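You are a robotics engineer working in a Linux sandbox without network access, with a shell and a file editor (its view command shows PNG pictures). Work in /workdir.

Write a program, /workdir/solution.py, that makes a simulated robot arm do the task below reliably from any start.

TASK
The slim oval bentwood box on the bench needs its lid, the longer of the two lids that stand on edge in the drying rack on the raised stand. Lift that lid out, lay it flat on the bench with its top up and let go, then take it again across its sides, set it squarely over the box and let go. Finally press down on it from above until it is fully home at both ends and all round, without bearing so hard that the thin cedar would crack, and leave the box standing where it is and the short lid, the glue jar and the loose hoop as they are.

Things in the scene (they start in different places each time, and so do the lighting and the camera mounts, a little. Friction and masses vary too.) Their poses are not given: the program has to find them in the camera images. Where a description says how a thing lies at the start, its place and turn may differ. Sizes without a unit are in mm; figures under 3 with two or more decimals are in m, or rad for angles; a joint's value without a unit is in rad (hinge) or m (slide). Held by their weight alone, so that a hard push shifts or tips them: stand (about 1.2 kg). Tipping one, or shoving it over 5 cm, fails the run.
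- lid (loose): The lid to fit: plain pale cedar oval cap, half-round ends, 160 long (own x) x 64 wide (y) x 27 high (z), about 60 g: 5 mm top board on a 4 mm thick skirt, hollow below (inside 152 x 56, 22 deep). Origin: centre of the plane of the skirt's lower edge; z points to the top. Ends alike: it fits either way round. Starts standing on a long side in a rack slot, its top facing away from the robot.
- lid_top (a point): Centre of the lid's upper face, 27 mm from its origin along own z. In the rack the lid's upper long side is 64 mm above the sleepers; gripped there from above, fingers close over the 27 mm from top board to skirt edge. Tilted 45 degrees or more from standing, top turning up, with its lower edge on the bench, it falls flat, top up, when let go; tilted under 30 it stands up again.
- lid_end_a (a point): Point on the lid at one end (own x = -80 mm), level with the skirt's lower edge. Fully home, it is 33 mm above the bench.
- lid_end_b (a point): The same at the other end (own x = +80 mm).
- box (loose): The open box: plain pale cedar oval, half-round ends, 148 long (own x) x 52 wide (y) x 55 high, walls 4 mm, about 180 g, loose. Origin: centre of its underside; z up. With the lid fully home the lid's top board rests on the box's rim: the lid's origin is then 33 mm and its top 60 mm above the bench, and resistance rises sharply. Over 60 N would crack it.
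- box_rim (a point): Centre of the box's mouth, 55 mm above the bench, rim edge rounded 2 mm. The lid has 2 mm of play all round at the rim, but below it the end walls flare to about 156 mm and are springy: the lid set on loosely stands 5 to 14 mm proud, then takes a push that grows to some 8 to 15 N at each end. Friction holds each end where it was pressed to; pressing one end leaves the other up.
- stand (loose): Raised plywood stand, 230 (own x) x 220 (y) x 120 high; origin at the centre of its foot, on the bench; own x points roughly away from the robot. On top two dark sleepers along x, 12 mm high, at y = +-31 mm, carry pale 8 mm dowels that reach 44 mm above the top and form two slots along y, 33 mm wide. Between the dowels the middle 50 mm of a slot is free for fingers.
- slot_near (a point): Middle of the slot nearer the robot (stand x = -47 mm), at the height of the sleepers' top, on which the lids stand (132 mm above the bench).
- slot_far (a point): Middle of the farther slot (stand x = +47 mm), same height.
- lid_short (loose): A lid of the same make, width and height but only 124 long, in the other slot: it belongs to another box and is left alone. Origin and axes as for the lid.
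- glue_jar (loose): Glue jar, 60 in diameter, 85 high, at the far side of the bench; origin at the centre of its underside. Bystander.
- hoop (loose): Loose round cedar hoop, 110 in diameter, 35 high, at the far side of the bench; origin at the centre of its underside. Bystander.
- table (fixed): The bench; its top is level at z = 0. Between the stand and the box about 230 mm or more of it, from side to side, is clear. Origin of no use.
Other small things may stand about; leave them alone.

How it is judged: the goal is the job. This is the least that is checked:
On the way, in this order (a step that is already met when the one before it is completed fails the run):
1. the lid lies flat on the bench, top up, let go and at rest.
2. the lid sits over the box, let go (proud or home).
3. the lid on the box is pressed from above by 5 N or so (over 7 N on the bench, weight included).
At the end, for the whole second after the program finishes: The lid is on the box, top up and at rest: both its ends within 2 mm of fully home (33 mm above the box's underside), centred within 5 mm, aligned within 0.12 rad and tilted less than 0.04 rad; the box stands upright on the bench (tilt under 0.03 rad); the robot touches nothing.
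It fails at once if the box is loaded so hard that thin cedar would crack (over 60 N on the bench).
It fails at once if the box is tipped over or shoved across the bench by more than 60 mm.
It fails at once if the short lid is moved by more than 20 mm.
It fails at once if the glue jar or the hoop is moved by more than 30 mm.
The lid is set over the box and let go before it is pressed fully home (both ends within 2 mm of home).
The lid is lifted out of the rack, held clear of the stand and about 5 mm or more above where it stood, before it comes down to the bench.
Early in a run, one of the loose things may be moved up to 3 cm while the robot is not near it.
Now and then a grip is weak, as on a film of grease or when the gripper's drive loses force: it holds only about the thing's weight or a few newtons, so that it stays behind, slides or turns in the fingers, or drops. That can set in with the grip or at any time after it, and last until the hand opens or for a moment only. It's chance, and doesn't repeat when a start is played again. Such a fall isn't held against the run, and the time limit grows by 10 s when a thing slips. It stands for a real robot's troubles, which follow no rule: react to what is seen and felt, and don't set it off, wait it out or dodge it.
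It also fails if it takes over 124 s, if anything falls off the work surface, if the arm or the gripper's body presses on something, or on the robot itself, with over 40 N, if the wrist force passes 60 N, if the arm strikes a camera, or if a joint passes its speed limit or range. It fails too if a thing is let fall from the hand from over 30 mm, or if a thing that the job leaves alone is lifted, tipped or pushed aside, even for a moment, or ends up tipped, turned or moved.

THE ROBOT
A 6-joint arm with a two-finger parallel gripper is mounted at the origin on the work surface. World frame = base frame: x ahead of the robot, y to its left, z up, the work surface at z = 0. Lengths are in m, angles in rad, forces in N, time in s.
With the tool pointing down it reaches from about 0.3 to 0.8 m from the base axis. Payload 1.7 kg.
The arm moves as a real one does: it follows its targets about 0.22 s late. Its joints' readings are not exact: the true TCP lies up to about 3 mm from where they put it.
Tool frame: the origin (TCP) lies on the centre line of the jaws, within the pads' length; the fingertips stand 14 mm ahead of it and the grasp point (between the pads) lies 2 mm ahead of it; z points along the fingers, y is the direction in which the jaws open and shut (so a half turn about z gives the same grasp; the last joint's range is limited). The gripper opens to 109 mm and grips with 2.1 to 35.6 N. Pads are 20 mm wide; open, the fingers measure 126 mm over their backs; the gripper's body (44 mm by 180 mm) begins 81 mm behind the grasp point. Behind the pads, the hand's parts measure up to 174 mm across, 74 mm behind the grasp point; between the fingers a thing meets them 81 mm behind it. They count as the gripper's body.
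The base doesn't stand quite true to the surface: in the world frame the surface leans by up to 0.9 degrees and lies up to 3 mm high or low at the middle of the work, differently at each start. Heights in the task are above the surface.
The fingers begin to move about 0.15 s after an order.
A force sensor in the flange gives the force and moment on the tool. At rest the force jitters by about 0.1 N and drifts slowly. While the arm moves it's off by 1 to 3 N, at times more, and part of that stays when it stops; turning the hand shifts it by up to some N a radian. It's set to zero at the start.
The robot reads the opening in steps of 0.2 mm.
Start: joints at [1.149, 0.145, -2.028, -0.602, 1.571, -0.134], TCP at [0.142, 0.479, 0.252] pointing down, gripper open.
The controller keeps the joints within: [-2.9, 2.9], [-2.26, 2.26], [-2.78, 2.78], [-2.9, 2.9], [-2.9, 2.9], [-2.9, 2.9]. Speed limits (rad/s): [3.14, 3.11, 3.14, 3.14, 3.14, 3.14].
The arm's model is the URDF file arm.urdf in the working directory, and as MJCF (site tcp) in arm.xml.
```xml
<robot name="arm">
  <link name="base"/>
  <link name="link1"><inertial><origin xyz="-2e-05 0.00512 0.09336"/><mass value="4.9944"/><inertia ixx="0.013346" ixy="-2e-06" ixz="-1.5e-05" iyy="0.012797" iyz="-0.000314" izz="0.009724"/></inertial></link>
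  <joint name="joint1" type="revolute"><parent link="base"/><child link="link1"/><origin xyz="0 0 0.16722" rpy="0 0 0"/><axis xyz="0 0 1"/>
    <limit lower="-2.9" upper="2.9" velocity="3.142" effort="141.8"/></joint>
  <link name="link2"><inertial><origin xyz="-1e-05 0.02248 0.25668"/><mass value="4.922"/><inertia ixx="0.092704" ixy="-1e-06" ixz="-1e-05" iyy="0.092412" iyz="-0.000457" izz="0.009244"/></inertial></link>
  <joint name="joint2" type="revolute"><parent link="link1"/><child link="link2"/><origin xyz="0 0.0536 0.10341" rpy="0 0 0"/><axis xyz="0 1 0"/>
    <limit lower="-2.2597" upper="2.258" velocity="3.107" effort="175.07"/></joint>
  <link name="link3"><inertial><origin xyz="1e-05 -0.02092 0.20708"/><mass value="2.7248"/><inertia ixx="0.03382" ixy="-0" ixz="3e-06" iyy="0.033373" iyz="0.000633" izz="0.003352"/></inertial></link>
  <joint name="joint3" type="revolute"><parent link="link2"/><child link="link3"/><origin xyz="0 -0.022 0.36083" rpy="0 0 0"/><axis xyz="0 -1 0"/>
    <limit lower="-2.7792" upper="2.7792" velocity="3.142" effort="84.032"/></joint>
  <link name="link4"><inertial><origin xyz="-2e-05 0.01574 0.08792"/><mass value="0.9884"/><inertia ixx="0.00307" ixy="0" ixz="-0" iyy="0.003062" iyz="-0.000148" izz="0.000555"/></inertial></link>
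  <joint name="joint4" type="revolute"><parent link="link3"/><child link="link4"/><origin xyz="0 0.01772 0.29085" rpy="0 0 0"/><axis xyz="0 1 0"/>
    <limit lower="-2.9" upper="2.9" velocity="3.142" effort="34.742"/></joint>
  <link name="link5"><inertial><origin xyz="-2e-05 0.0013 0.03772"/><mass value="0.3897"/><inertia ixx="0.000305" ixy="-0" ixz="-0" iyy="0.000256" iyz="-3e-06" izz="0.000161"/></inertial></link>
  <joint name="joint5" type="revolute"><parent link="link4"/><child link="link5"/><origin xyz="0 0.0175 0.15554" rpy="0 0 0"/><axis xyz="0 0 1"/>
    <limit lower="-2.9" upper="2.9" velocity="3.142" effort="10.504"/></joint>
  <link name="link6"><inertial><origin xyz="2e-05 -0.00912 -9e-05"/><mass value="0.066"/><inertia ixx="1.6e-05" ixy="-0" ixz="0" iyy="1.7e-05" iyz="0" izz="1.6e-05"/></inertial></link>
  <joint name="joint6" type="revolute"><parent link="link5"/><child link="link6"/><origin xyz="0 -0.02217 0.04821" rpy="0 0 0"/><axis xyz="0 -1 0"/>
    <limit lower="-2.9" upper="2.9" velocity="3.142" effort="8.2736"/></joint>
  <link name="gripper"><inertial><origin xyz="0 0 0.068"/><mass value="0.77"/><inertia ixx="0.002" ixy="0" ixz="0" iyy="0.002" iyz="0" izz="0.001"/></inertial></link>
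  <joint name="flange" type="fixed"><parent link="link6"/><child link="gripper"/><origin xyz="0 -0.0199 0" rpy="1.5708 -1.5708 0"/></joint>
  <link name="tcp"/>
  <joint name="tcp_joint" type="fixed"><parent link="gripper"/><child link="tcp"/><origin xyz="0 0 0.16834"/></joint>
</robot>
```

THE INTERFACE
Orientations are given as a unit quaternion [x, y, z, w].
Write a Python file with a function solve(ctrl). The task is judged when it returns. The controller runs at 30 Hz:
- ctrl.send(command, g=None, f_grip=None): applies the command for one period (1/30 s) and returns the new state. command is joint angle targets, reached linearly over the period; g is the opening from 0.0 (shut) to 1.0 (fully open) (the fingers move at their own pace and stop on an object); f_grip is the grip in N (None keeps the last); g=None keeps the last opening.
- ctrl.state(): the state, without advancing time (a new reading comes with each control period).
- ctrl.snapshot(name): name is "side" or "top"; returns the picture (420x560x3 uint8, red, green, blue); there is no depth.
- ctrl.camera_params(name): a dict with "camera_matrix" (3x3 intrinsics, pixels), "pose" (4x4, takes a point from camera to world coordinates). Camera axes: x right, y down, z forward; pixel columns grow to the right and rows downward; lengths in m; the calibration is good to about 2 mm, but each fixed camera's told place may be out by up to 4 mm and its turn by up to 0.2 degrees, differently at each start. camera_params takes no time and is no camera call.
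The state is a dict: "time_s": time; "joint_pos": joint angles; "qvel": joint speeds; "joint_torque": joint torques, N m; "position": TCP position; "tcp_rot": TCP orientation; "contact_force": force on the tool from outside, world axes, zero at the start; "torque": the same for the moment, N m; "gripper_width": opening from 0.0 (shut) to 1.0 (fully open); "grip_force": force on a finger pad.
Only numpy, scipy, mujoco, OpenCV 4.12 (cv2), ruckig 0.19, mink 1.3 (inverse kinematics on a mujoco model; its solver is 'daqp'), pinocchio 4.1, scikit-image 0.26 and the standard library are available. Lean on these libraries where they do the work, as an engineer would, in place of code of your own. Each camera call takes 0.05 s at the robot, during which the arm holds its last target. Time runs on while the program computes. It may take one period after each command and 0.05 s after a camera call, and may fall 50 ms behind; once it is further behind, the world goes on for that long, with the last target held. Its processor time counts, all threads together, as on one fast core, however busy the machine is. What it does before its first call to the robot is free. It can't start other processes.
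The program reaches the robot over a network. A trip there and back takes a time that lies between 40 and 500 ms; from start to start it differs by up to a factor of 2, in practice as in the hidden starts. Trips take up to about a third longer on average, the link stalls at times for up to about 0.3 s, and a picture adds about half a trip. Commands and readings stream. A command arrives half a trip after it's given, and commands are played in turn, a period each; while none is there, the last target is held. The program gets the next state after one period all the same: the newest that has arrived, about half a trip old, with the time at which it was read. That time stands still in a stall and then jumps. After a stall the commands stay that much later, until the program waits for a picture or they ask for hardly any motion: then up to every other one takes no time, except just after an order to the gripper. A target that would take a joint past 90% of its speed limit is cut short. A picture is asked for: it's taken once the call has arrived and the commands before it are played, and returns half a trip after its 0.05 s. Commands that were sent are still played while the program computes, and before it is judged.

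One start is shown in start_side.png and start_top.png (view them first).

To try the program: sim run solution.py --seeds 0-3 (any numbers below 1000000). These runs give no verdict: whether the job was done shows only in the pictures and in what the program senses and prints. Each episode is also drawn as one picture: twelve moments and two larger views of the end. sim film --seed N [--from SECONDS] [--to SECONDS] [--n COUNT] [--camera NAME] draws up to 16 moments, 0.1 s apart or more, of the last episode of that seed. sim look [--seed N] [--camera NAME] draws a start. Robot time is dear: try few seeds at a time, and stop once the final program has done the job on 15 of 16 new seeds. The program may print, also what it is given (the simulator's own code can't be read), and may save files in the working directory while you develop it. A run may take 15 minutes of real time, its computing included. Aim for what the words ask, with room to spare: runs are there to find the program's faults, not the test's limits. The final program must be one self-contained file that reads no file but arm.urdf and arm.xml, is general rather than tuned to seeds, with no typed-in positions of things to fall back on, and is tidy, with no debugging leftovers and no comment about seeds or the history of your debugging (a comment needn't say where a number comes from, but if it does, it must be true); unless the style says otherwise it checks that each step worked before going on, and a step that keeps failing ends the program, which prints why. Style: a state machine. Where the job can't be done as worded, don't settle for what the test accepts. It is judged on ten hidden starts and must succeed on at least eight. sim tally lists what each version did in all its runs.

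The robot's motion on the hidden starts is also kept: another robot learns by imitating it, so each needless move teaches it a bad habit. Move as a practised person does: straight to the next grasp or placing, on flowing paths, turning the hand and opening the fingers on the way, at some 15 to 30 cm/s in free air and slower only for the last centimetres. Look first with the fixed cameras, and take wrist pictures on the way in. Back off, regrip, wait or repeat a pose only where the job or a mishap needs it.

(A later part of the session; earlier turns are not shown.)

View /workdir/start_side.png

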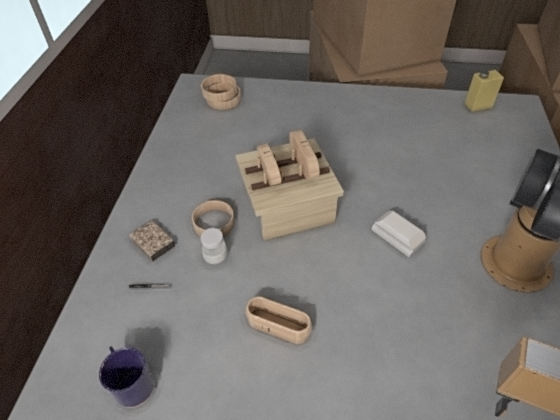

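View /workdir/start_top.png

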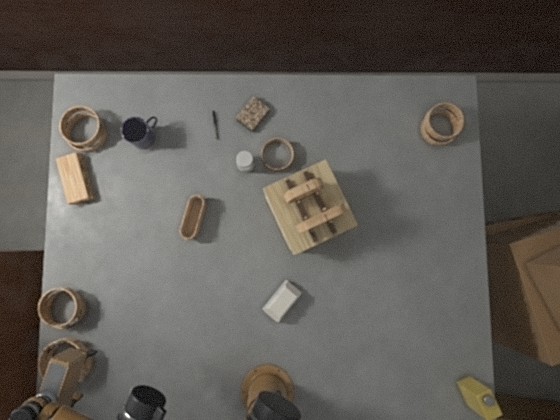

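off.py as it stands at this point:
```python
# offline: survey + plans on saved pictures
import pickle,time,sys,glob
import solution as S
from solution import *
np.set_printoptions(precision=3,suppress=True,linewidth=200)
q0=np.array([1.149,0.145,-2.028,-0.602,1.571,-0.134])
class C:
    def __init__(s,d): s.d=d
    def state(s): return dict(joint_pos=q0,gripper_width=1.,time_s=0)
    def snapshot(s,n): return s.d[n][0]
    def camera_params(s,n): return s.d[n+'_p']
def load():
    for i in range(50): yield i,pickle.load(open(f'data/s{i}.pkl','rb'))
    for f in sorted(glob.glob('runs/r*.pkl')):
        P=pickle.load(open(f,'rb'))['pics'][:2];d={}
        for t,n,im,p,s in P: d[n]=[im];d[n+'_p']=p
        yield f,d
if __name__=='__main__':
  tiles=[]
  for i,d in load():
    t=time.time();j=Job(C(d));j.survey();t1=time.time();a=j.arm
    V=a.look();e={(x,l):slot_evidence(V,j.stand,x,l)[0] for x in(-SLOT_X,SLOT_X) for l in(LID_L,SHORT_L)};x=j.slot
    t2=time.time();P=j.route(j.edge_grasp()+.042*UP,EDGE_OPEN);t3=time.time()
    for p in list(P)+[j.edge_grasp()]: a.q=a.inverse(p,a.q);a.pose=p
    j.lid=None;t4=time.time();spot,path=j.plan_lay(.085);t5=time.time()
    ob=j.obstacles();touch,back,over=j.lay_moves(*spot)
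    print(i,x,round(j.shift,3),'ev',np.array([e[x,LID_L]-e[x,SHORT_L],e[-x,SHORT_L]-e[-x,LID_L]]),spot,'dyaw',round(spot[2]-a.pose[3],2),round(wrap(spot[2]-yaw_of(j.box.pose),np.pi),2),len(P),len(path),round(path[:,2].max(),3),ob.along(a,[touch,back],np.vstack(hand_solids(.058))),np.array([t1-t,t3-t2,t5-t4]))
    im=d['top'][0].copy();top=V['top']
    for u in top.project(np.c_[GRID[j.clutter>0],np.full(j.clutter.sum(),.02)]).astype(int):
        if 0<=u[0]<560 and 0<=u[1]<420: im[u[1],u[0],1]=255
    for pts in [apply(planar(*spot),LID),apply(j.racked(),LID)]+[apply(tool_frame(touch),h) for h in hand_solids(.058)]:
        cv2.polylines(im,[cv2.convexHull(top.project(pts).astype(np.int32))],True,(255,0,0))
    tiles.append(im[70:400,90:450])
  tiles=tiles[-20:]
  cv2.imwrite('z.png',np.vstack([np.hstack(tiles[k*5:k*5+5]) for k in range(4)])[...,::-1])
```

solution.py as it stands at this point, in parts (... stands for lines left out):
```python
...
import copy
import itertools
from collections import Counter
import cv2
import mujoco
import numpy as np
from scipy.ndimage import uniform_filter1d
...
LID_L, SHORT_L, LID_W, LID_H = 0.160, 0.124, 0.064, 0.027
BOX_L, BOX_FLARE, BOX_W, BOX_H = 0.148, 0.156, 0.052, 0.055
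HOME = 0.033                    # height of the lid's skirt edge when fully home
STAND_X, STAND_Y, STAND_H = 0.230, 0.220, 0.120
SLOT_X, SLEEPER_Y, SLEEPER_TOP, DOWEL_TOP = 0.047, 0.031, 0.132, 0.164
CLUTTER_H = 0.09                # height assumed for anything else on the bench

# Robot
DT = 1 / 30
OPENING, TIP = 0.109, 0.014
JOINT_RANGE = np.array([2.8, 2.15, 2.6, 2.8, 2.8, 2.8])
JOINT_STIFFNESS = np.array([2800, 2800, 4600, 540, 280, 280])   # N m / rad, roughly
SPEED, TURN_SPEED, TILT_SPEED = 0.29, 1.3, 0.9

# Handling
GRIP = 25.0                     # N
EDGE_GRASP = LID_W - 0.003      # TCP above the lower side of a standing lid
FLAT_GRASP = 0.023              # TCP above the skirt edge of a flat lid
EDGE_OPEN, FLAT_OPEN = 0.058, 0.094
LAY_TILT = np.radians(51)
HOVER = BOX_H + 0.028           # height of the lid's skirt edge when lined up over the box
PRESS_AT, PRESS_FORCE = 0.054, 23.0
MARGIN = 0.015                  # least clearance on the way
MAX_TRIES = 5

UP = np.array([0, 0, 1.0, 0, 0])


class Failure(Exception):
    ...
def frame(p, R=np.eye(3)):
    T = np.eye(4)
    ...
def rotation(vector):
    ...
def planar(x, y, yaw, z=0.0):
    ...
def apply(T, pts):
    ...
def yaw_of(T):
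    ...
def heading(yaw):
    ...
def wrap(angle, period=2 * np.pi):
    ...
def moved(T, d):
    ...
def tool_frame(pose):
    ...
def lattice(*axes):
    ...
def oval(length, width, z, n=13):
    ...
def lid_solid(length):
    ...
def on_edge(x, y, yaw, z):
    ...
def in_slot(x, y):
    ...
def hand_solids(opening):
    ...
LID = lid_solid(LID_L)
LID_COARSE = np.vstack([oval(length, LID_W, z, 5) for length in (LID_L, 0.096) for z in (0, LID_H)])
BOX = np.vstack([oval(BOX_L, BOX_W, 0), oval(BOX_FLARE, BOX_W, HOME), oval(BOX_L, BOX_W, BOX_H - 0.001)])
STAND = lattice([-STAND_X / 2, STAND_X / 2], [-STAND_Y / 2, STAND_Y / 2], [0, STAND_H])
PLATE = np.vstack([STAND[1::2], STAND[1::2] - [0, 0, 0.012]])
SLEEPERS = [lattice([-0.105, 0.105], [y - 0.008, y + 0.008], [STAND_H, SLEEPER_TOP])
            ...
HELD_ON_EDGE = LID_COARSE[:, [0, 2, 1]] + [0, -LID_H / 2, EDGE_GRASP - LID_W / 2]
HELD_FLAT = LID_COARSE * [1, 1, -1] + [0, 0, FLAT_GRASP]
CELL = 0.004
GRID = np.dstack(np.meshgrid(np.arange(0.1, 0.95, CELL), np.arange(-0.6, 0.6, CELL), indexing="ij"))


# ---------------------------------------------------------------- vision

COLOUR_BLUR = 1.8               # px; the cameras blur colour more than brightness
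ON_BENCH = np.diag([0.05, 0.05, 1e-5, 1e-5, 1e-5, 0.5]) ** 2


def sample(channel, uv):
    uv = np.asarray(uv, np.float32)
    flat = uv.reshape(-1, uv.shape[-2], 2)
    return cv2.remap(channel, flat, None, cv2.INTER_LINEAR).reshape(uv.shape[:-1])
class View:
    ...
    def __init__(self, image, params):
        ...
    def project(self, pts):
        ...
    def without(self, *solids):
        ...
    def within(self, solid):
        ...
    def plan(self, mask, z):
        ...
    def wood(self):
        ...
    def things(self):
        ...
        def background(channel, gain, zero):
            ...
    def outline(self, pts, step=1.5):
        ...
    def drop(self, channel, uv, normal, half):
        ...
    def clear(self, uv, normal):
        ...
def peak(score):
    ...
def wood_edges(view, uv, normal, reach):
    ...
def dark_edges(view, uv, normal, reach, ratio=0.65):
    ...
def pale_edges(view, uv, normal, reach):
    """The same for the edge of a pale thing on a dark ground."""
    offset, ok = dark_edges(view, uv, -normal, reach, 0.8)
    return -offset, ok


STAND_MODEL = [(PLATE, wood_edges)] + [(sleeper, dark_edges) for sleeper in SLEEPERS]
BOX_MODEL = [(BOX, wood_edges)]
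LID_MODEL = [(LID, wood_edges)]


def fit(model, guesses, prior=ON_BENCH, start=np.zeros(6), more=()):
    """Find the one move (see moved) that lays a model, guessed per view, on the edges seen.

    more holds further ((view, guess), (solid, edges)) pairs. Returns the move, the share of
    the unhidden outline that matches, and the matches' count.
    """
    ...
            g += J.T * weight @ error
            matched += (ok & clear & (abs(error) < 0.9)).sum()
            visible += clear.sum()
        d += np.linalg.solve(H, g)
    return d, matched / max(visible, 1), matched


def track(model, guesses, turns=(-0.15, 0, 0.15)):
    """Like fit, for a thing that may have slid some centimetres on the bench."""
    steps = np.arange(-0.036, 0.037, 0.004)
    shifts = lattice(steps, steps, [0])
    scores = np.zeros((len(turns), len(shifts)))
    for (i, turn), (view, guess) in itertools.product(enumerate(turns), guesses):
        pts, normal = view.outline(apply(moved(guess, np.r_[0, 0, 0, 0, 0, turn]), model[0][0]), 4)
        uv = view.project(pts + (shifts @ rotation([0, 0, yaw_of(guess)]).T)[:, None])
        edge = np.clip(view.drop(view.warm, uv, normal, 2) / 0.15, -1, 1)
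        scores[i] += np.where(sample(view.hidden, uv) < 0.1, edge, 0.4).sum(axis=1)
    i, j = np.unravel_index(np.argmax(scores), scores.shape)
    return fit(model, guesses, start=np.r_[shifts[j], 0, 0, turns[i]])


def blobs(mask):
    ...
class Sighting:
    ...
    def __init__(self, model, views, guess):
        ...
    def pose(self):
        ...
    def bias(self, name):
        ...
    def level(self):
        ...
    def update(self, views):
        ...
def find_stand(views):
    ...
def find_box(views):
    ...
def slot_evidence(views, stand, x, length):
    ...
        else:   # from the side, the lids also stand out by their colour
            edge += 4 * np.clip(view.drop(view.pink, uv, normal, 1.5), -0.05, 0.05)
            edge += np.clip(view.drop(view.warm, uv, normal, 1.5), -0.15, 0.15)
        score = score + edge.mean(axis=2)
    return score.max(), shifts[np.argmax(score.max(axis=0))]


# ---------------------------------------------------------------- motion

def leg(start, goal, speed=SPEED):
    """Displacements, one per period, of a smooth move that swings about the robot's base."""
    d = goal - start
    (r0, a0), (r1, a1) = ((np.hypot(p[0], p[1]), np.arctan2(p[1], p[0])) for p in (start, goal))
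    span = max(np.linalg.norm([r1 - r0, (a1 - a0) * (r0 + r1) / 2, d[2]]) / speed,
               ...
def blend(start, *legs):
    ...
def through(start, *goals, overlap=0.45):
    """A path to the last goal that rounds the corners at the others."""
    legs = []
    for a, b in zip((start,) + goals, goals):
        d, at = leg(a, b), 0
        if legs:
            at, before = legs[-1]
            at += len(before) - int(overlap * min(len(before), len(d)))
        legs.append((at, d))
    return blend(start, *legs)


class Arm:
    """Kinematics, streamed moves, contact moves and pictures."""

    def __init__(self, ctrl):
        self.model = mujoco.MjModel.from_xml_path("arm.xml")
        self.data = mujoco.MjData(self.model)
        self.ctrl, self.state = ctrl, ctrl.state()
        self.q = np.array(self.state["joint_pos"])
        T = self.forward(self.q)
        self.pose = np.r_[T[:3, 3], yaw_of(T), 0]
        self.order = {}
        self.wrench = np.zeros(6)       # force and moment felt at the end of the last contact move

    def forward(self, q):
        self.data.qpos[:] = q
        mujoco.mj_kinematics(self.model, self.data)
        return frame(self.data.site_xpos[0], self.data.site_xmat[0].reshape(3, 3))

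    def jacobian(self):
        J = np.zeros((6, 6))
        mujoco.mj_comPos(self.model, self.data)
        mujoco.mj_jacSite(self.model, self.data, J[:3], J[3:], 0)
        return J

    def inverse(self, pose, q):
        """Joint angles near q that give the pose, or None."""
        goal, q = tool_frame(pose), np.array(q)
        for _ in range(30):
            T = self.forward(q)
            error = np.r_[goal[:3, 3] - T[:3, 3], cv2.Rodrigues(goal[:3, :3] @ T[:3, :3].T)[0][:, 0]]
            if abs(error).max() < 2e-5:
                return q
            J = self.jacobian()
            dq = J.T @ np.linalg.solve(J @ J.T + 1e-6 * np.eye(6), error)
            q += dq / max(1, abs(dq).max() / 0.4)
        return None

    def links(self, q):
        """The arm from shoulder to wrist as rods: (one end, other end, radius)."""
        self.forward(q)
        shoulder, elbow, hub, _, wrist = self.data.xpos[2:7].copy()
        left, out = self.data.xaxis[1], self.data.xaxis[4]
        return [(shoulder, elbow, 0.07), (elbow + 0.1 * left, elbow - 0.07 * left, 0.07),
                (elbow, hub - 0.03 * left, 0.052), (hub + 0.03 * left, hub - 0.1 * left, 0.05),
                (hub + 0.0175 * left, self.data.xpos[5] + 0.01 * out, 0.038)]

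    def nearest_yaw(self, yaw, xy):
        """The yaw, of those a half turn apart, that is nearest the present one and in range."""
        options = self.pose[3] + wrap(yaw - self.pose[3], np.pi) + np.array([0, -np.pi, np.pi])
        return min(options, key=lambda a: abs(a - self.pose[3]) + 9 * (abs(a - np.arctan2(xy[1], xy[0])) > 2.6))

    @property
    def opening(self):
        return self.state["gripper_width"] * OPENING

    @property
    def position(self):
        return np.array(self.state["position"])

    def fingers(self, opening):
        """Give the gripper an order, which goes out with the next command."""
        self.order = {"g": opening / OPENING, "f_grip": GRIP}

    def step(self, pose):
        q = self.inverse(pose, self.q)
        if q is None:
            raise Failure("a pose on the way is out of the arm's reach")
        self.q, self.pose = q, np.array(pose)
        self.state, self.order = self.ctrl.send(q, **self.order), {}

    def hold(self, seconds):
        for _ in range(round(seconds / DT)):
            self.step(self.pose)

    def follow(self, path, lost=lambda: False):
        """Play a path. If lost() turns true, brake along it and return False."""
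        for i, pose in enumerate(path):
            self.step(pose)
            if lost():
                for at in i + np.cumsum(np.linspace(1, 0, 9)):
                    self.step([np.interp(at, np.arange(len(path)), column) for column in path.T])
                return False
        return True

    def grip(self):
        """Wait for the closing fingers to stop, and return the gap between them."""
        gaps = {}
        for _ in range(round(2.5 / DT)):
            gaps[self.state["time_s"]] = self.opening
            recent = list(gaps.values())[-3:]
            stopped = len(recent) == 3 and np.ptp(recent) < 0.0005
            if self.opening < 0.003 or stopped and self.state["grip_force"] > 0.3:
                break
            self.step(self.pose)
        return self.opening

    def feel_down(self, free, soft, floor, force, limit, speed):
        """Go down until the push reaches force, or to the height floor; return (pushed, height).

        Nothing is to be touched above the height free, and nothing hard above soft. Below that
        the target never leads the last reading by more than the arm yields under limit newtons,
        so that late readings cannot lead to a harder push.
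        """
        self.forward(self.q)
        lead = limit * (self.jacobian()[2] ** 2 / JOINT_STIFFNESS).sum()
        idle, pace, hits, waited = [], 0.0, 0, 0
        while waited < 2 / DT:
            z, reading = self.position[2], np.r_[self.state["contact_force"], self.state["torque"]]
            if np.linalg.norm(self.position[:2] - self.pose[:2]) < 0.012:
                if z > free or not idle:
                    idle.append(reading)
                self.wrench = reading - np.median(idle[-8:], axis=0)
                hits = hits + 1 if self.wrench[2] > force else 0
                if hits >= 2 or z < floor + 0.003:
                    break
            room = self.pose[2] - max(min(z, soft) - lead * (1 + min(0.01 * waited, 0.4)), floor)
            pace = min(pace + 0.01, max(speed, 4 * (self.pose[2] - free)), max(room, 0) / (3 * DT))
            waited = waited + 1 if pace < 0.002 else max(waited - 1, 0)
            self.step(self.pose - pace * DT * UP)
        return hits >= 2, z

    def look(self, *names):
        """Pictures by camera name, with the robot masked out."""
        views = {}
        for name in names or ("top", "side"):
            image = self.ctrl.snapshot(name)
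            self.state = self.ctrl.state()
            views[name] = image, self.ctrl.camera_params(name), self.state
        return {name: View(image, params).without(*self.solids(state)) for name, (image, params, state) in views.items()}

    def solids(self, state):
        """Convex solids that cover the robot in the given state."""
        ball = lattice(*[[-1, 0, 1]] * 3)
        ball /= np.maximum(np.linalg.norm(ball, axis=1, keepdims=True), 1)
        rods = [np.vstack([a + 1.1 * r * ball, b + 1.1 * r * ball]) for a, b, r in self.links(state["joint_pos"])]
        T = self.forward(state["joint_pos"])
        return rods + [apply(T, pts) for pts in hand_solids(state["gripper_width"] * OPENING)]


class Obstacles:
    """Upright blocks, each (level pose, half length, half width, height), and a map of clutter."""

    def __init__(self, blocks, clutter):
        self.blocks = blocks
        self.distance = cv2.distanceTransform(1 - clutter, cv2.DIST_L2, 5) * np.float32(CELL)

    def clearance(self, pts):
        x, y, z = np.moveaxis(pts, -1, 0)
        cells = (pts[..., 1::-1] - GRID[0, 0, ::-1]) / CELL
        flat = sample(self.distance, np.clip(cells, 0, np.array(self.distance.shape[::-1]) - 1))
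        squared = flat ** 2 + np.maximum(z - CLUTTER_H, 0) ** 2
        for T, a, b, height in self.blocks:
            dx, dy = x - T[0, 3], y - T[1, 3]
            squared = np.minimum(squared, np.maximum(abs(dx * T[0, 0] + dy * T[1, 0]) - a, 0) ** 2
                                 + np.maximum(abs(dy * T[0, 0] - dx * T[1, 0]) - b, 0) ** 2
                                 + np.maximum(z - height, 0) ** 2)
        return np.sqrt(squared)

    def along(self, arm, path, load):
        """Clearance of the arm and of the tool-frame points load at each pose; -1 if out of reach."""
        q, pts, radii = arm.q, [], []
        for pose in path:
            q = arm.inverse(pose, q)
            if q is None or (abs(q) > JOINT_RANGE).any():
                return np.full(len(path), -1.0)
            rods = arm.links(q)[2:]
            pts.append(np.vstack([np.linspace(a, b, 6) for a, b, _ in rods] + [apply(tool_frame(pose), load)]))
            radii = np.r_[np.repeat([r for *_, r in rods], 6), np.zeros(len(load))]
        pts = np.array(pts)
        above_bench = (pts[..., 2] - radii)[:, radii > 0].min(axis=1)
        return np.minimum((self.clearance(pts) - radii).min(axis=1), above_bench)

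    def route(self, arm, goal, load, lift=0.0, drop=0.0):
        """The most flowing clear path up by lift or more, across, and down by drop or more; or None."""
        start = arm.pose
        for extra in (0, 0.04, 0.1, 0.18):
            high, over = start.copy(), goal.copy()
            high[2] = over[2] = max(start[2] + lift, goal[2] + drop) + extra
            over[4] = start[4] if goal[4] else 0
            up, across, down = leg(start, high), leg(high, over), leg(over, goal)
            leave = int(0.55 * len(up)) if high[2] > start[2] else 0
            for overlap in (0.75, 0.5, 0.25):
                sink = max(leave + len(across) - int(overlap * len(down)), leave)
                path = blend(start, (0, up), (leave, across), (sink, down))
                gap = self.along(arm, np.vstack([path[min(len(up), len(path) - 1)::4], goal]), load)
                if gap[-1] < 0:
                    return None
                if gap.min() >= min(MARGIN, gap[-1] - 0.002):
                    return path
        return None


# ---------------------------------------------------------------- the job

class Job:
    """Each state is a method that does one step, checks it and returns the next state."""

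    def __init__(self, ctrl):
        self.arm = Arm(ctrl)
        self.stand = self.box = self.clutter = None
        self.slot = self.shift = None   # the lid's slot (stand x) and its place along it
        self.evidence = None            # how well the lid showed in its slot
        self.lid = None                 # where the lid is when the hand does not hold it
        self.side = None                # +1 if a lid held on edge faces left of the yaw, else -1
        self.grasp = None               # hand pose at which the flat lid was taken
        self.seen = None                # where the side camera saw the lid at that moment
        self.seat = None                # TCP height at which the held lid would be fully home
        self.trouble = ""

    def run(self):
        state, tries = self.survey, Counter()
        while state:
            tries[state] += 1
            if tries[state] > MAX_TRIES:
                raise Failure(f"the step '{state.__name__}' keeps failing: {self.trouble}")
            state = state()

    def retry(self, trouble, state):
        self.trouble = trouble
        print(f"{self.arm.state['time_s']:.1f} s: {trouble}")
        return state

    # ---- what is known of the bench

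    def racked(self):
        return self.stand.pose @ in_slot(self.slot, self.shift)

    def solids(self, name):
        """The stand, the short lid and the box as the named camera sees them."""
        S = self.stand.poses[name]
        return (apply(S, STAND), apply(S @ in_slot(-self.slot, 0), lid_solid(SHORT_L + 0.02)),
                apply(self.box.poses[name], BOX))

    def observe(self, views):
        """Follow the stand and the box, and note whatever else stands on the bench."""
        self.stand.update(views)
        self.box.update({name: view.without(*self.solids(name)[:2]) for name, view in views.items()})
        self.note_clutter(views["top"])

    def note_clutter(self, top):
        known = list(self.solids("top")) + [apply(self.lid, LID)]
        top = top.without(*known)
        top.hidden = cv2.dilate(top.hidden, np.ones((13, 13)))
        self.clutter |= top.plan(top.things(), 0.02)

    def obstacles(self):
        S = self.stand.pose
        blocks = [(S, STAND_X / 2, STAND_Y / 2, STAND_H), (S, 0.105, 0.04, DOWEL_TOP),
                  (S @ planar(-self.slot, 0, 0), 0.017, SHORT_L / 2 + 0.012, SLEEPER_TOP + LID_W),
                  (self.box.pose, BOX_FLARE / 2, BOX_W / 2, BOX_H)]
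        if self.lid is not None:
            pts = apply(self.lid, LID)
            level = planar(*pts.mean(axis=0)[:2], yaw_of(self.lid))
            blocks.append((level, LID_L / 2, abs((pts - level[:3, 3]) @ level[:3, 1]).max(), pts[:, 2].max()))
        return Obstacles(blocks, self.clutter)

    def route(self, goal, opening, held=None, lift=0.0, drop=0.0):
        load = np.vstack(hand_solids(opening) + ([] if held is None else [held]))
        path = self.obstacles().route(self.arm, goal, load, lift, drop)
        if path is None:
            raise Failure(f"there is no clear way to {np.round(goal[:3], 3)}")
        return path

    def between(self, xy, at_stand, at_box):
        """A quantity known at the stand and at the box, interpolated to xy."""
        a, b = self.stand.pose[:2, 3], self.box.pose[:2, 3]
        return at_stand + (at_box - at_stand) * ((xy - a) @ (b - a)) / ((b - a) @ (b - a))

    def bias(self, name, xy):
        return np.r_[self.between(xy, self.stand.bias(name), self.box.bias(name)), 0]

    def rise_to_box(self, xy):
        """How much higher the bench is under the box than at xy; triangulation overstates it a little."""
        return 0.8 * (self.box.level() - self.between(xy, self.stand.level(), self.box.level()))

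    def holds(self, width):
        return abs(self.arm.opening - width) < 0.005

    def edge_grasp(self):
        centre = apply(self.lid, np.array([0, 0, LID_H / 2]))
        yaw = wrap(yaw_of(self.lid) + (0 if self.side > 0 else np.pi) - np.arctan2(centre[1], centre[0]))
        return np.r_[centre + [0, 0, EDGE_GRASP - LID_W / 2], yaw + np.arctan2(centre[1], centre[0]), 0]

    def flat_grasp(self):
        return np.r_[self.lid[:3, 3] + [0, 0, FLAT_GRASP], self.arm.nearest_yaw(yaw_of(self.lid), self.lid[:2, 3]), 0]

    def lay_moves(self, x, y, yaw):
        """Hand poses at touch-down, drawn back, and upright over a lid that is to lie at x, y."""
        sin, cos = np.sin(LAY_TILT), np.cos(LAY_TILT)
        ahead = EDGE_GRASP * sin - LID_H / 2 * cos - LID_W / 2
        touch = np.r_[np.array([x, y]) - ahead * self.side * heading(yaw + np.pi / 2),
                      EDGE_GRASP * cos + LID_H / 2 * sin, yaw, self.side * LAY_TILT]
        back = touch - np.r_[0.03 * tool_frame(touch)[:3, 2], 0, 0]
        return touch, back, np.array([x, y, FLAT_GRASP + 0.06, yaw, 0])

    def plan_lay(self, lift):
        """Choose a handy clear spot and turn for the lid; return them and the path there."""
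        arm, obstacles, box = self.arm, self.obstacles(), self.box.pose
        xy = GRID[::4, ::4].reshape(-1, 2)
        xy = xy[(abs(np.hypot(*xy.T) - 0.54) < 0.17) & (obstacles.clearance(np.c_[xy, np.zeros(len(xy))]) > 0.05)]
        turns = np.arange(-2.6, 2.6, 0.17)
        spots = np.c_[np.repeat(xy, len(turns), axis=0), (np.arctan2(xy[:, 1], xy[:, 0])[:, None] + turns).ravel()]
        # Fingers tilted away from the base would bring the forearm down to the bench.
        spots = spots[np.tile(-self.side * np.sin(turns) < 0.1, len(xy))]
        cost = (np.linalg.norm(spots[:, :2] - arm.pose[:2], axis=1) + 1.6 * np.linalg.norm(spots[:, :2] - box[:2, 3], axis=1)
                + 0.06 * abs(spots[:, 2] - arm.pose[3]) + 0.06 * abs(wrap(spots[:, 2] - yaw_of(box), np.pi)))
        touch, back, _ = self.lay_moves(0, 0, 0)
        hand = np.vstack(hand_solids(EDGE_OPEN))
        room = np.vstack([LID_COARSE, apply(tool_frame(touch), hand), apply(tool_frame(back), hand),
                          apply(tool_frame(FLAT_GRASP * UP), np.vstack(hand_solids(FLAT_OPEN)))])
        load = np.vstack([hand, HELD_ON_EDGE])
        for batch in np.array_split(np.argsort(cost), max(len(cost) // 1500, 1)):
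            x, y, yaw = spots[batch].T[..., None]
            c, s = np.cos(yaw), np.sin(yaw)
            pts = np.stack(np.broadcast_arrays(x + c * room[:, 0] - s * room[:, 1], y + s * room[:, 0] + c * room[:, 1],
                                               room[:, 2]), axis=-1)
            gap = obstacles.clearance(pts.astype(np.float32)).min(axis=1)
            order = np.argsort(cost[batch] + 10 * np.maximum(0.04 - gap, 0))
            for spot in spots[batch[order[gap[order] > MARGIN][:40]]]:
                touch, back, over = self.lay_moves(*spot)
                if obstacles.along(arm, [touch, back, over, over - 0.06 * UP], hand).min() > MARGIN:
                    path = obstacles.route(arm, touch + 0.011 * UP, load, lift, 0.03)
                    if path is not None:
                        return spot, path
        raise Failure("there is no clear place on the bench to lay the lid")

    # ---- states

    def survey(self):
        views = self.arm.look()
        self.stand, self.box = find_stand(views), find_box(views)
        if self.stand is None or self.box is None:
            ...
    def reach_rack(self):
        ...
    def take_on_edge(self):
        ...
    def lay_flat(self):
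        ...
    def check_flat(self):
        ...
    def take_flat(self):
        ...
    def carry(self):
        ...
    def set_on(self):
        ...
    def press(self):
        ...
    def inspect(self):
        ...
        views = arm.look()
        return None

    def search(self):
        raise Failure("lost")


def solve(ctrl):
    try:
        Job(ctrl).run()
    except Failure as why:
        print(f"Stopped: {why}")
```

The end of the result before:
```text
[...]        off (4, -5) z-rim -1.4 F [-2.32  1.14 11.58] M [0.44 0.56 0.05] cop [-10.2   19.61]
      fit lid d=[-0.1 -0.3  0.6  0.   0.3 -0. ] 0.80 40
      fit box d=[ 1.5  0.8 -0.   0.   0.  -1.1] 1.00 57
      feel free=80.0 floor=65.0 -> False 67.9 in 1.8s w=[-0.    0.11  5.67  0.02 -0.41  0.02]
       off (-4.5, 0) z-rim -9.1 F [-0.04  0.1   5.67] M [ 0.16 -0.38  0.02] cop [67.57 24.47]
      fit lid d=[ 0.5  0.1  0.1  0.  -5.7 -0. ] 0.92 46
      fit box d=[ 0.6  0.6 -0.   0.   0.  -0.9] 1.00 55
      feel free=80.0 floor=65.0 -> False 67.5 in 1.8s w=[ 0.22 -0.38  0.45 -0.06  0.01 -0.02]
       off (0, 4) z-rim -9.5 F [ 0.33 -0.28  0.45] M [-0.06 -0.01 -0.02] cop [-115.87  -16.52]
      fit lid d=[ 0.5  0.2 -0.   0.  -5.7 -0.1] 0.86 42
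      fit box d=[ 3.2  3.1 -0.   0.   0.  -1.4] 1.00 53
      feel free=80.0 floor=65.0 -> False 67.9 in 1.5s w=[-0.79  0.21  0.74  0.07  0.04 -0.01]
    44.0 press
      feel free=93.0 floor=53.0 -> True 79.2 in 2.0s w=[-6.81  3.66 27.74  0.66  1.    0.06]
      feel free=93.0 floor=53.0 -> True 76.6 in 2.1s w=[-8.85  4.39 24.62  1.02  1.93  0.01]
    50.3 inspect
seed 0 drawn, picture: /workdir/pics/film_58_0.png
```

```bash
cd /workdir; python - <<'E'
s=open('solution.py').read()
def rep(a,b):
    global s
    assert s.count(a)==1,(s.count(a),a); s=s.replace(a,b)
def span(a,b,new):
    global s
    i=s.index(a);j=s.index(b,i); s=s[:i]+new+s[j:]
rep("MARGIN = 0.015 ","PRESSED = HOME + LID_H + TIP    # TCP height with the fingertips on a lid that is home\nMARGIN = 0.015 ")
rep("OPENING, TIP = 0.109, 0.014\n","OPENING, TIP = 0.109, 0.014\nSHUT = 0.003                    # a smaller gap means that the hand is empty\n")
rep("self.opening < 0.003 or","self.opening < SHUT or")
rep("LID_MODEL = [(LID, wood_edges)]\n","LID_MODEL = [(LID, wood_edges)]\nCLOSED_MODEL = [(np.vstack([BOX, LID + [0, 0, HOME]]), wood_edges)]\n")
rep('''def track(model, guesses, turns=(-0.15, 0, 0.15)):''','''def track(model, guesses, turns=(-0.15, 0, 0.15), prior=ON_BENCH):''')
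rep("fit(model, guesses, start=np.r_","fit(model, guesses, prior, np.r_")
rep('''# ---------------------------------------------------------------- motion''','''def rack_pattern(views, stand, slot):
    """Brightness along the sleepers on both sides of a slot, by view; NaN where hidden."""
    pts = lattice(slot + np.arange(-0.05, 0.051, 0.003), [-SLEEPER_Y, SLEEPER_Y], [SLEEPER_TOP])
    pattern = []
    for name, view in views.items():
        uv = view.project(apply(stand.poses[name], pts))
        luma = np.where(sample(view.hidden, uv) < 0.1, sample(view.luma, uv), np.nan)
        pattern.append(np.log(luma + 0.05))
    return np.concatenate(pattern)


def likeliest_lid(evidence):
    """The level pose at which a lid best covers a map on GRID of +1 (wood), -1 (bench) and 0."""
    u, v = np.meshgrid(*[np.arange(-21, 22) * CELL] * 2, indexing="ij")
    best = []
    for yaw in np.arange(0, np.pi, np.pi / 16):
        c, s = heading(yaw)
        shape = np.hypot(np.maximum(abs(c * u + s * v) - (LID_L - LID_W) / 2, 0), c * v - s * u) < 0.026
        score = cv2.filter2D(evidence, -1, np.float32(shape / shape.sum()))
        best.append((score.max(), *GRID.reshape(-1, 2)[np.argmax(score)], yaw))
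    return planar(*max(best)[1:])


def hollow_contrast(guesses):
    """How much brightness varies over the lid's upper face: little for a board, much for a hollow."""
    face = np.vstack([oval(LID_L - inset, LID_W - inset, LID_H, 9) for inset in (0.012, 0.025, 0.04, 0.055)])
    spreads = []
    for view, T in guesses:
        uv = view.project(apply(T, face))
        luma = sample(cv2.GaussianBlur(view.luma, (0, 0), 0.7), uv)[sample(view.hidden, uv) < 0.1]
        if len(luma) > len(face) / 2:
            spreads.append(np.ptp(np.percentile(luma, [15, 85])) / np.median(luma))
    return min(spreads, default=np.inf)


# ---------------------------------------------------------------- motion''')
span("    def follow(","    def feel_down(",'''    def follow(self, path):
        for pose in path:
            self.step(pose)

    def carry(self, path):
        """Follow a path with a load. If the hand turns out empty, brake along it and return False."""
        for i, pose in enumerate(path):
            self.step(pose)
            if self.opening < SHUT:
                for at in i + np.cumsum(np.linspace(1, 0, 9)):
                    self.step([np.interp(at, np.arange(len(path)), column) for column in path.T])
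                return False
        return True

    def descend_and_close(self, grasp):
        self.follow(through(self.pose, np.r_[grasp[:2], self.pose[2], grasp[3:]], grasp, overlap=0.7))
        self.hold(0.13)
        self.fingers(0)
        self.hold(0.4)

    def await_grip(self):
        """Wait until the closing fingers are felt to have stopped."""
        gaps = {}
        for _ in range(round(2.5 / DT)):
            gaps[self.state["time_s"]] = self.opening
            recent = list(gaps.values())[-3:]
            stopped = len(recent) == 3 and np.ptp(recent) < 0.0005
            if self.opening < SHUT or stopped and self.state["grip_force"] > 0.3:
                return
            self.step(self.pose)

    def open(self, opening):
        """Open the fingers and wait until that is felt."""
        self.fingers(opening)
        for _ in range(round(2.5 / DT)):
            self.step(self.pose)
            if self.opening > opening - 0.005:
                return

    def let_go(self, opening, height):
        """Open the fingers while taking back the push of a contact that was felt at height."""
        self.fingers(opening)
        self.follow(through(self.pose, np.r_[self.pose[:2], max(height, self.pose[2]), self.pose[3:]]))
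        self.hold(0.1)

''')
span("    def __init__(self, ctrl):\n        self.arm = Arm","    def run(",'''    def __init__(self, ctrl):
        self.arm = Arm(ctrl)
        self.rest = self.arm.pose       # a pose that leaves the bench in full view
        self.first = None               # the pictures of the undisturbed bench
        self.stand = self.box = self.clutter = None
        self.slot = self.shift = None   # the lid's slot (stand x) and its place along it
        self.pattern = None             # how that slot looks with the lid in it
        self.lid = None                 # where the lid is, unless it is held or lost
        self.side = None                # +1 if a lid held on edge faces left of the yaw, else -1
        self.facing = None              # heading of the lid's top when it was last held on edge
        self.plan = None                # the spot at which to lay the lid, and the path there
        self.grasp = None               # hand pose at which the flat lid was taken
        self.offset = None              # from the TCP to the held lid, as the side camera sees it
        self.rim = None                 # TCP height at which the held lid's skirt meets the rim
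        self.aim = None                 # hand pose that has the lid squarely over the box
        self.laid = False               # whether the lid has lain flat on the bench
        self.jammed = False             # whether the lid on the box has refused to go home
        self.trouble = ""

''')
span("    def observe(","    def obstacles(",'''    def follow_box(self, views):
        self.box.update({name: view.without(*self.solids(name)[:2], apply(self.lid, LID))
                         for name, view in views.items()})

    def note_clutter(self, top):
        top = top.without(*self.solids("top"), apply(self.lid, LID))
        top.hidden = cv2.dilate(top.hidden, np.ones((13, 13)))
        self.clutter |= top.plan(top.things(), 0.02)

''')
rep('''    def rise_to_box(''','''    def as_seen(self, views, lid):
        """For each view, that view without the stand and the box, and where it would see this lid."""
        return [(view.without(*self.solids(name)), frame(self.bias(name, lid[:2, 3])) @ lid)
                for name, view in views.items()]

    def rise_to_box(''')
span("    def holds(","    def edge_grasp(",'''    def check_grip(self, width, opening, again):
        """None if the lid is held firmly; otherwise let go and return the state that mends it."""
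        arm = self.arm
        arm.await_grip()
        gap, force = arm.opening, arm.state["grip_force"]
        if abs(gap - width) < 0.005 and force > 0.4 * GRIP:
            return None
        arm.open(opening)
        if abs(gap - width) < 0.005:
            return self.retry(f"the grip is weak ({force:.1f} N)", again)
        arm.follow(through(arm.pose, arm.pose + 0.06 * UP))
        return self.retry(f"the fingers closed to {1000 * gap:.0f} mm instead of on the lid", self.search)

''')
rep('''        touch, back, _ = self.lay_moves(0, 0, 0)
''','''        eye = self.first["side"].eye
        for z in (STAND_H, SLEEPER_TOP + LID_W):    # keep the lid in the side camera's sight
            ray = np.c_[spots[:, :2] + (eye[:2] - spots[:, :2]) * z / eye[2], np.full(len(spots), z)]
            cost += 3 * np.maximum(0.06 - obstacles.clearance(ray), 0)
        touch, back, _ = self.lay_moves(0, 0, 0)
''')
span("    # ---- states","def solve(",'''    # ---- looking for a lost lid

    def in_rack(self, views):
        now = rack_pattern(views, self.stand, self.slot)
        seen = np.isfinite(now + self.pattern)
        return seen.sum() > 50 and np.corrcoef(now[seen], self.pattern[seen])[0, 1] > 0.75

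    def on_bench(self, views):
        """The pose of a lid lying flat or standing on edge where there was no wood before, or None."""
        evidence = np.zeros(GRID.shape[:2], np.float32)
        for name, view in views.items():
            view = view.without(*self.solids(name))
            wood, old = view.wood(), cv2.dilate(np.float32(self.first[name].wood()), np.ones((5, 5)))
            evidence += np.float32(view.plan(wood * (1 - old), 0.02)) - view.plan(~wood, 0.02)
        flat = likeliest_lid(evidence)
        found = []
        for lid in (flat, on_edge(*flat[:2, 3], yaw_of(flat), 0)):
            d, share, matched = track(LID_MODEL, self.as_seen(views, lid))
            if share > 0.7 and matched > 60:
                found.append((share, moved(lid, d)))
        return max(found, key=lambda f: f[0])[1] if found else None

    def on_box(self, views):
        """The pose of a lid lying on the box, squarely or not, or None."""
        up = frame([0, 0, BOX_H - 0.005])
        guesses = [(view.without(self.solids(name)[0]), self.box.poses[name] @ up) for name, view in views.items()]
        d, share, matched = track(LID_MODEL, guesses, np.arange(-0.9, 0.91, 0.15),
                                  np.diag([0.05, 0.05, 0.004, 0.03, 0.05, 0.5]) ** 2)
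        lid = moved(self.box.pose @ up, d)
        if share > 0.4 and matched > 50 and hollow_contrast([(v, moved(T, d)) for v, T in guesses]) < HOLLOW:
            return lid
        return None

    # ---- states

    def survey(self):
        views = self.first = self.arm.look()
        self.stand, self.box = find_stand(views), find_box(views)
        if self.stand is None or self.box is None:
            return self.retry("the stand or the box is not to be seen", self.survey)
        ends = {(x, length): slot_evidence(views, self.stand, x, length)
                for x in (-SLOT_X, SLOT_X) for length in (LID_L, SHORT_L)}
        far, near = (ends[x, LID_L][0] + ends[-x, SHORT_L][0] for x in (SLOT_X, -SLOT_X))
        if abs(far - near) < 0.015:
            return self.retry("the long lid cannot be told from the short one", self.survey)
        self.slot = SLOT_X if far > near else -SLOT_X
        self.shift = ends[self.slot, LID_L][1]
        self.pattern = rack_pattern(views, self.stand, self.slot)
        self.lid = self.racked()
        # The lid will be laid with the hand leaning towards the low box, away from the stand.
        self.side = 1 if self.stand.pose[1, 3] > self.box.pose[1, 3] else -1
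        self.clutter = np.zeros(GRID.shape[:2], np.uint8)
        self.note_clutter(views["top"])
        return self.reach_rack

    def reach_rack(self):
        """Go above the racked lid, and see from there whether anything has been moved."""
        self.approach(self.edge_grasp() + 0.042 * UP, EDGE_OPEN)
        self.arm.hold(0.2)
        views = self.arm.look()
        self.stand.update(views)
        self.lid = self.racked()
        self.follow_box(views)
        self.note_clutter(views["top"])
        return self.take_on_edge

    def take_on_edge(self):
        self.arm.descend_and_close(self.edge_grasp())
        lid, self.lid = self.lid, None
        self.plan = self.plan_lay(lift=0.085 if lid[2, 3] > STAND_H else 0.05)
        mend = self.check_grip(LID_H, EDGE_OPEN, self.take_on_edge)
        if mend:
            self.lid = lid
        return mend or self.lay_flat

    def lay_flat(self):
        """Tilt the lid on the way, rest its lower edge on the bench and draw the fingers out."""
        arm, (spot, path) = self.arm, self.plan
        touch, back, over = self.lay_moves(*spot)
        if arm.carry(path):
            _, z = arm.feel_down(touch[2] + 0.006, touch[2] + 0.005, touch[2] - 0.012, force=3.5, limit=21, speed=0.012)
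        self.facing = arm.pose[3] + self.side * np.pi / 2
        if arm.opening < SHUT:
            return self.retry("the lid slipped on the way to the bench", self.search)
        arm.let_go(EDGE_OPEN, z + 0.001)
        away = through(arm.pose, back + (z - touch[2]) * UP, over)
        arm.follow(away[:len(away) // 2])
        arm.fingers(FLAT_OPEN)
        arm.follow(away[len(away) // 2:])
        self.lid = planar(*spot)
        return self.check_flat

    def check_flat(self):
        self.arm.hold(0.15)
        views = self.arm.look()
        d, share, matched = track(LID_MODEL, self.as_seen(views, self.lid))
        if share < 0.7 or matched < 30:
            return self.retry("the lid is not lying flat where it was let go", self.search)
        self.lid, self.laid = moved(self.lid, d), True
        self.follow_box(views)
        return self.take_flat

    def take_flat(self):
        """Take the lid across its sides, and see how it lies in the grip while the fingers close."""
        arm, grasp = self.arm, self.flat_grasp()
        arm.descend_and_close(grasp)
        (side, guess), = self.as_seen(arm.look("side"), planar(*grasp[[0, 1, 3]]))
        mend = self.check_grip(LID_W, FLAT_OPEN, self.take_flat)
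        if mend:
            return mend
        d, _, _ = fit(LID_MODEL, [(side, guess)], np.diag([0.004, 0.005, 1e-5, 1e-5, 1e-5, 0.01]) ** 2)
        self.grasp, self.lid = grasp, None
        self.offset = moved(guess, d)[:2, 3] - arm.position[:2]
        self.rim = arm.position[2] + self.rise_to_box(grasp[:2]) + BOX_H
        return self.line_up

    def line_up(self):
        """Carry the lid over the box. Both are measured in one view, whose errors then cancel."""
        arm, box = self.arm, self.box.poses["side"][:2, 3]
        yaw = arm.nearest_yaw(yaw_of(self.box.pose), box)
        hover = np.r_[box - self.offset, self.rim - BOX_H + HOVER, yaw, 0]
        if arm.carry(self.route(hover, LID_W, HELD_FLAT)):
            arm.hold(0.3)
            side = arm.look("side")["side"]
        if arm.opening < SHUT:
            return self.retry("the lid slipped on the way to the box", self.search)
        # The lid has followed the hand, but the turn has swung whatever it is off centre in the grip.
        guess = planar(*(arm.position[:2] + self.offset), yaw, HOVER + arm.position[2] - hover[2])
        swing = np.r_[heading(0) - heading(self.grasp[3] - yaw), np.zeros(4)]
        prior = np.diag([0.0015, 0.0015, 1e-5, 1e-5, 0.005, 0.005]) ** 2 + np.outer(swing, swing) * 0.0035 ** 2
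        solids = self.solids("side")
        d, share, _ = fit(LID_MODEL, [(side.without(*solids), guess)], prior,
                          more=[((side.within(solids[2]), guess), (LID, pale_edges))])
        if share < 0.4 or np.linalg.norm(d[:2]) > 0.004 + 0.006 * np.linalg.norm(swing):
            return self.retry("the lid has shifted in the fingers", self.put_back)
        self.aim = np.r_[arm.position[:2] + box - moved(guess, d)[:2, 3], hover[2:]]
        return self.set_on

    def set_on(self):
        """Lower the lid over the rim and let go of it while it is still proud."""
        arm = self.arm
        arm.follow(through(arm.pose, np.r_[self.aim[:2], arm.pose[2], self.aim[3:]],
                           np.r_[self.aim[:2], self.rim + 0.006, self.aim[3:]], overlap=0.7))
        _, z = arm.feel_down(self.rim + 0.003, self.rim, self.rim - 0.012, force=10, limit=24, speed=0.02)
        if arm.opening < SHUT:
            return self.retry("the lid slipped over the box", self.search)
        # A caught skirt must move towards where it bears: a side stops it, an end twists it.
        axes = rotation([0, 0, self.aim[3]])
        force, moment = arm.wrench[:3] @ axes, arm.wrench[3:] @ axes
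        if z > self.rim - 0.005:
            nudge = [0, 0.0035 * np.sign(moment[0] - (FLANGE + FLAT_GRASP) * force[1]), 0]
        elif abs(moment[1]) > 0.3:
            nudge = [-0.004 * np.sign(moment[1]), 0, 0]
        else:
            arm.let_go(LID_W + 0.014, z - 0.002)
            return self.press
        arm.follow(through(arm.pose, np.r_[self.aim[:2], self.rim + 0.014, self.aim[3:]]))
        self.aim[:3] += axes @ nudge
        return self.retry("the lid caught on the rim", self.set_on)

    def press(self):
        """Press each end in turn with the shut fingertips until it stops giving way."""
        arm, home, heights = self.arm, PRESSED + 0.006, []
        for sign in (-1, 1):
            over = np.r_[self.aim[:2] + sign * PRESS_AT * heading(self.aim[3]), home + 0.024, self.aim[3:]]
            path = through(arm.pose, np.r_[arm.pose[:2], over[2:]], over)
            risen = np.argmax(path[:, 2] > over[2] - 0.002)
            arm.follow(path[:risen])
            arm.fingers(0)
            arm.follow(path[risen:])
            pushed, home = arm.feel_down(home + 0.014, home, home - 0.026, PRESS_FORCE, limit=30, speed=0.02)
            heights.append(home)
            if not pushed or home > PRESSED + 0.014:
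                break
        arm.follow(through(arm.pose, arm.pose + 0.17 * UP))
        if len(heights) < 2 or not pushed or np.ptp(heights) > 0.004:
            self.jammed = len(heights) < 2 or np.ptp(heights) > 0.008
            return self.retry(f"the lid stopped at {np.round(np.array(heights) - TIP, 4)} m", self.search)
        return self.inspect

    def inspect(self):
        self.arm.hold(0.1)
        side = self.arm.look("side")["side"].without(self.solids("side")[0])
        _, share, _ = fit(CLOSED_MODEL, [(side, self.box.poses["side"])])
        if share < 0.6:
            return self.retry("the box does not look closed", self.search)
        print(f"{self.arm.state['time_s']:.1f} s: the lid is home")
        return None

    def search(self):
        """Look for the lid from where the hand is and, failing that, with the arm out of the way."""
        arm, self.lid = self.arm, None
        arm.follow(through(arm.pose, np.r_[arm.pose[:2], max(arm.pose[2], 0.14), arm.pose[3], 0]))
        state = self.resume(arm.look())
        if state is None:
            arm.follow(self.route(self.rest, arm.opening))
            state = self.resume(arm.look())
        return state or self.retry("the lid is not lying anywhere it can be taken from", self.search)

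    def resume(self, views):
        """The state that goes on from wherever the lid is seen, or None."""
        arm = self.arm
        self.stand.update(views)
        if not self.laid and self.in_rack(views):
            self.lid = self.racked()
            return self.reach_rack
        self.lid = self.on_bench(views)
        if self.lid is None:
            self.lid = self.on_box(views)
            if self.lid is None:
                return None
            off = np.linalg.inv(self.box.pose) @ self.lid
            if self.jammed or not self.laid or np.hypot(*off[:2, 3]) > 0.006 or abs(yaw_of(off)) > 0.1:
                return self.lift_off
            self.aim = np.r_[self.box.pose[:2, 3], PRESSED + 0.05, self.flat_grasp()[3:]]
            self.approach(self.aim, 0)
            return self.press
        self.follow_box(views)
        if self.lid[2, 2] > 0.5:
            if hollow_contrast(self.as_seen(views, self.lid)) > HOLLOW:
                if np.allclose(arm.pose, self.rest):
                    raise Failure("the lid has landed hollow side up, and this program cannot turn it over")
                return None
            self.laid = True
            self.approach(self.flat_grasp() + 0.05 * UP, FLAT_OPEN)
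            return self.take_flat
        # A lid that fell on its edge is taken to face the way it did in the hand.
        centre, yaw = apply(self.lid, np.array([0, 0, LID_H / 2])), yaw_of(self.lid)
        if self.facing is not None and np.sin(self.facing - yaw) < 0:
            yaw += np.pi
        self.lid = on_edge(*centre[:2], yaw, 0)
        if abs(wrap(self.edge_grasp()[3] - np.arctan2(centre[1], centre[0]))) > 2.5:
            self.side = -self.side
        self.approach(self.edge_grasp() + 0.042 * UP, EDGE_OPEN)
        return self.take_on_edge

    def lift_off(self):
        """Take a lid that lies askew on the box, to start again from the bench."""
        grasp = np.r_[self.lid[:2, 3], BOX_H + TIP, self.flat_grasp()[3:]]
        self.approach(grasp + 0.05 * UP, FLAT_OPEN)
        self.arm.descend_and_close(grasp)
        self.lid, self.jammed = None, False
        return self.check_grip(LID_W, FLAT_OPEN, self.search) or self.put_back

    def put_back(self):
        """Set the lid down flat at the spot chosen for it, so that it can be taken afresh."""
        arm, (x, y, yaw) = self.arm, self.plan[0]
        over = np.r_[x, y, FLAT_GRASP + 0.024, arm.nearest_yaw(yaw, (x, y)), 0]
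        if arm.carry(self.route(over, LID_W, HELD_FLAT, lift=0.045 if arm.pose[2] < HOVER else 0)):
            _, z = arm.feel_down(over[2] - 0.003, over[2] - 0.006, TIP + 0.003, force=6, limit=21, speed=0.015)
        if arm.opening < SHUT:
            return self.retry("the lid slipped on the way back to the bench", self.search)
        arm.let_go(FLAT_OPEN, z)
        arm.follow(through(arm.pose, over + 0.036 * UP))
        self.lid = planar(x, y, yaw)
        return self.check_flat


''')
rep('''    def between(self''','''    def approach(self, goal, opening):
        """Take the empty hand to goal, setting the fingers on the way."""
        path = self.route(goal, opening)
        self.arm.fingers(opening)
        self.arm.follow(path)

    def between(self''')
rep("OPENING, TIP = 0.109, 0.014\n","OPENING, TIP, FLANGE = 0.109, 0.014, 0.168    # full gap; TCP to fingertips; flange to TCP\n")
rep("ON_BENCH = np","HOLLOW = 0.17                   # least hollow_contrast of a lid's open side\nON_BENCH = np")
open('solution.py','w').write(s)
E
cat >> devtail.py <<'E'
_hc=hollow_contrast
def hollow_contrast(g):
    r=_hc(g); _out.append(f"  hollow {r:.2f} each {[round(float(_hc([x])),2) for x in g]}"); return r
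E
cat > t6.py <<'E'
from off import *
class R(C):
    def __init__(s,P): s.P=P;s.k=0;s.cur=P[0]
    def state(s): return s.cur[4]
    def snapshot(s,n): s.cur=s.P[s.k];s.k+=1;assert s.cur[1]==n;return s.cur[2]
    def camera_params(s,n): return s.cur[3]
if __name__=='__main__':
 for f in sorted(glob.glob('runs/r*.pkl')):
    P=pickle.load(open(f,'rb'))['pics'];c=R(P);j=Job(c);j.survey()
    for k in range(2,len(P)-1):
        if P[k][1]=='top':
            c.k=k;V=j.arm.look();j.stand.update(V);now=rack_pattern(V,j.stand,j.slot);seen=np.isfinite(now+j.pattern)
            t=time.time();b=j.on_bench(V);t1=time.time();o=j.on_box(V)
            print(f,P[k][0],seen.sum(),round(np.corrcoef(now[seen],j.pattern[seen])[0,1],2),None if b is None else (b[:3,3],round(hollow_contrast(j.as_seen(V,b)),2)),None if o is None else (np.linalg.inv(j.box.pose)@o)[:3,3],round(t1-t,2),round(time.time()-t1,2),
              'boxhollow',round(hollow_contrast([(V[n],j.box.poses[n]@frame([0,0,.028])) for n in V]),2), fit(CLOSED_MODEL,[(V['side'],j.box.poses['side'])])[1:])
E
python t6.py
```

```text
runs/r0.pkl reach_rack 103 0.99 None None 0.08 0.02 boxhollow 0.38 (np.float64(0.5238095238095238), np.int64(33))
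runs/r0.pkl check_flat 136 0.25 (array([ 0.483, -0.138, -0.   ]), np.float64(0.08)) None 0.08 0.03 boxhollow 0.14 (np.float64(0.640625), np.int64(41))
runs/r0.pkl inspect 136 0.22 None [0.    0.002 0.035] 0.08 0.02 boxhollow 0.1 (np.float64(1.0), np.int64(94))
runs/r0m.pkl reach_rack 103 0.99 None None 0.08 0.02 boxhollow 0.38 (np.float64(0.5238095238095238), np.int64(33))
runs/r0m.pkl check_flat 136 0.26 (array([ 0.483, -0.138, -0.   ]), np.float64(0.08)) None 0.07 0.02 boxhollow 0.15 (np.float64(0.625), np.int64(40))
runs/r0m.pkl inspect 136 0.25 None [-0.001  0.003  0.035] 0.08 0.02 boxhollow 0.08 (np.float64(1.0), np.int64(95))
runs/r16.pkl reach_rack 88 0.99 None None 0.08 0.02 boxhollow 0.6 (np.float64(0.42105263157894735), np.int64(48))
runs/r16.pkl check_flat 136 0.28 (array([0.485, 0.037, 0.   ]), np.float64(0.23)) None 0.08 0.03 boxhollow 0.59 (np.float64(0.43859649122807015), np.int64(50))
runs/r16.pkl inspect 136 0.29 None [-0.015 -0.002  0.048] 0.07 0.02 boxhollow 0.05 (np.float64(0.9340659340659341), np.int64(85))
runs/r18.pkl reach_rack 90 0.99 None None 0.07 0.03 boxhollow 0.62 (np.float64(0.44537815126050423), np.int64(53))
runs/r18.pkl check_flat 136 0.09 (array([ 0.514,  0.181, -0.   ]), np.float64(0.1)) None 0.07 0.03 boxhollow 0.62 (np.float64(0.42016806722689076), np.int64(50))
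runs/r18.pkl inspect 68 0.2 None [-0.004  0.001  0.043] 0.08 0.03 boxhollow 0.07 (np.float64(0.8333333333333334), np.int64(70))
runs/r8.pkl reach_rack 102 0.96 None None 0.08 0.02 boxhollow 0.34 (np.float64(0.0), np.int64(0))
runs/r8.pkl check_flat 136 0.21 (array([ 0.461, -0.088,  0.   ]), np.float64(0.11)) None 0.08 0.02 boxhollow 0.28 (np.float64(1.0), np.int64(23))
```

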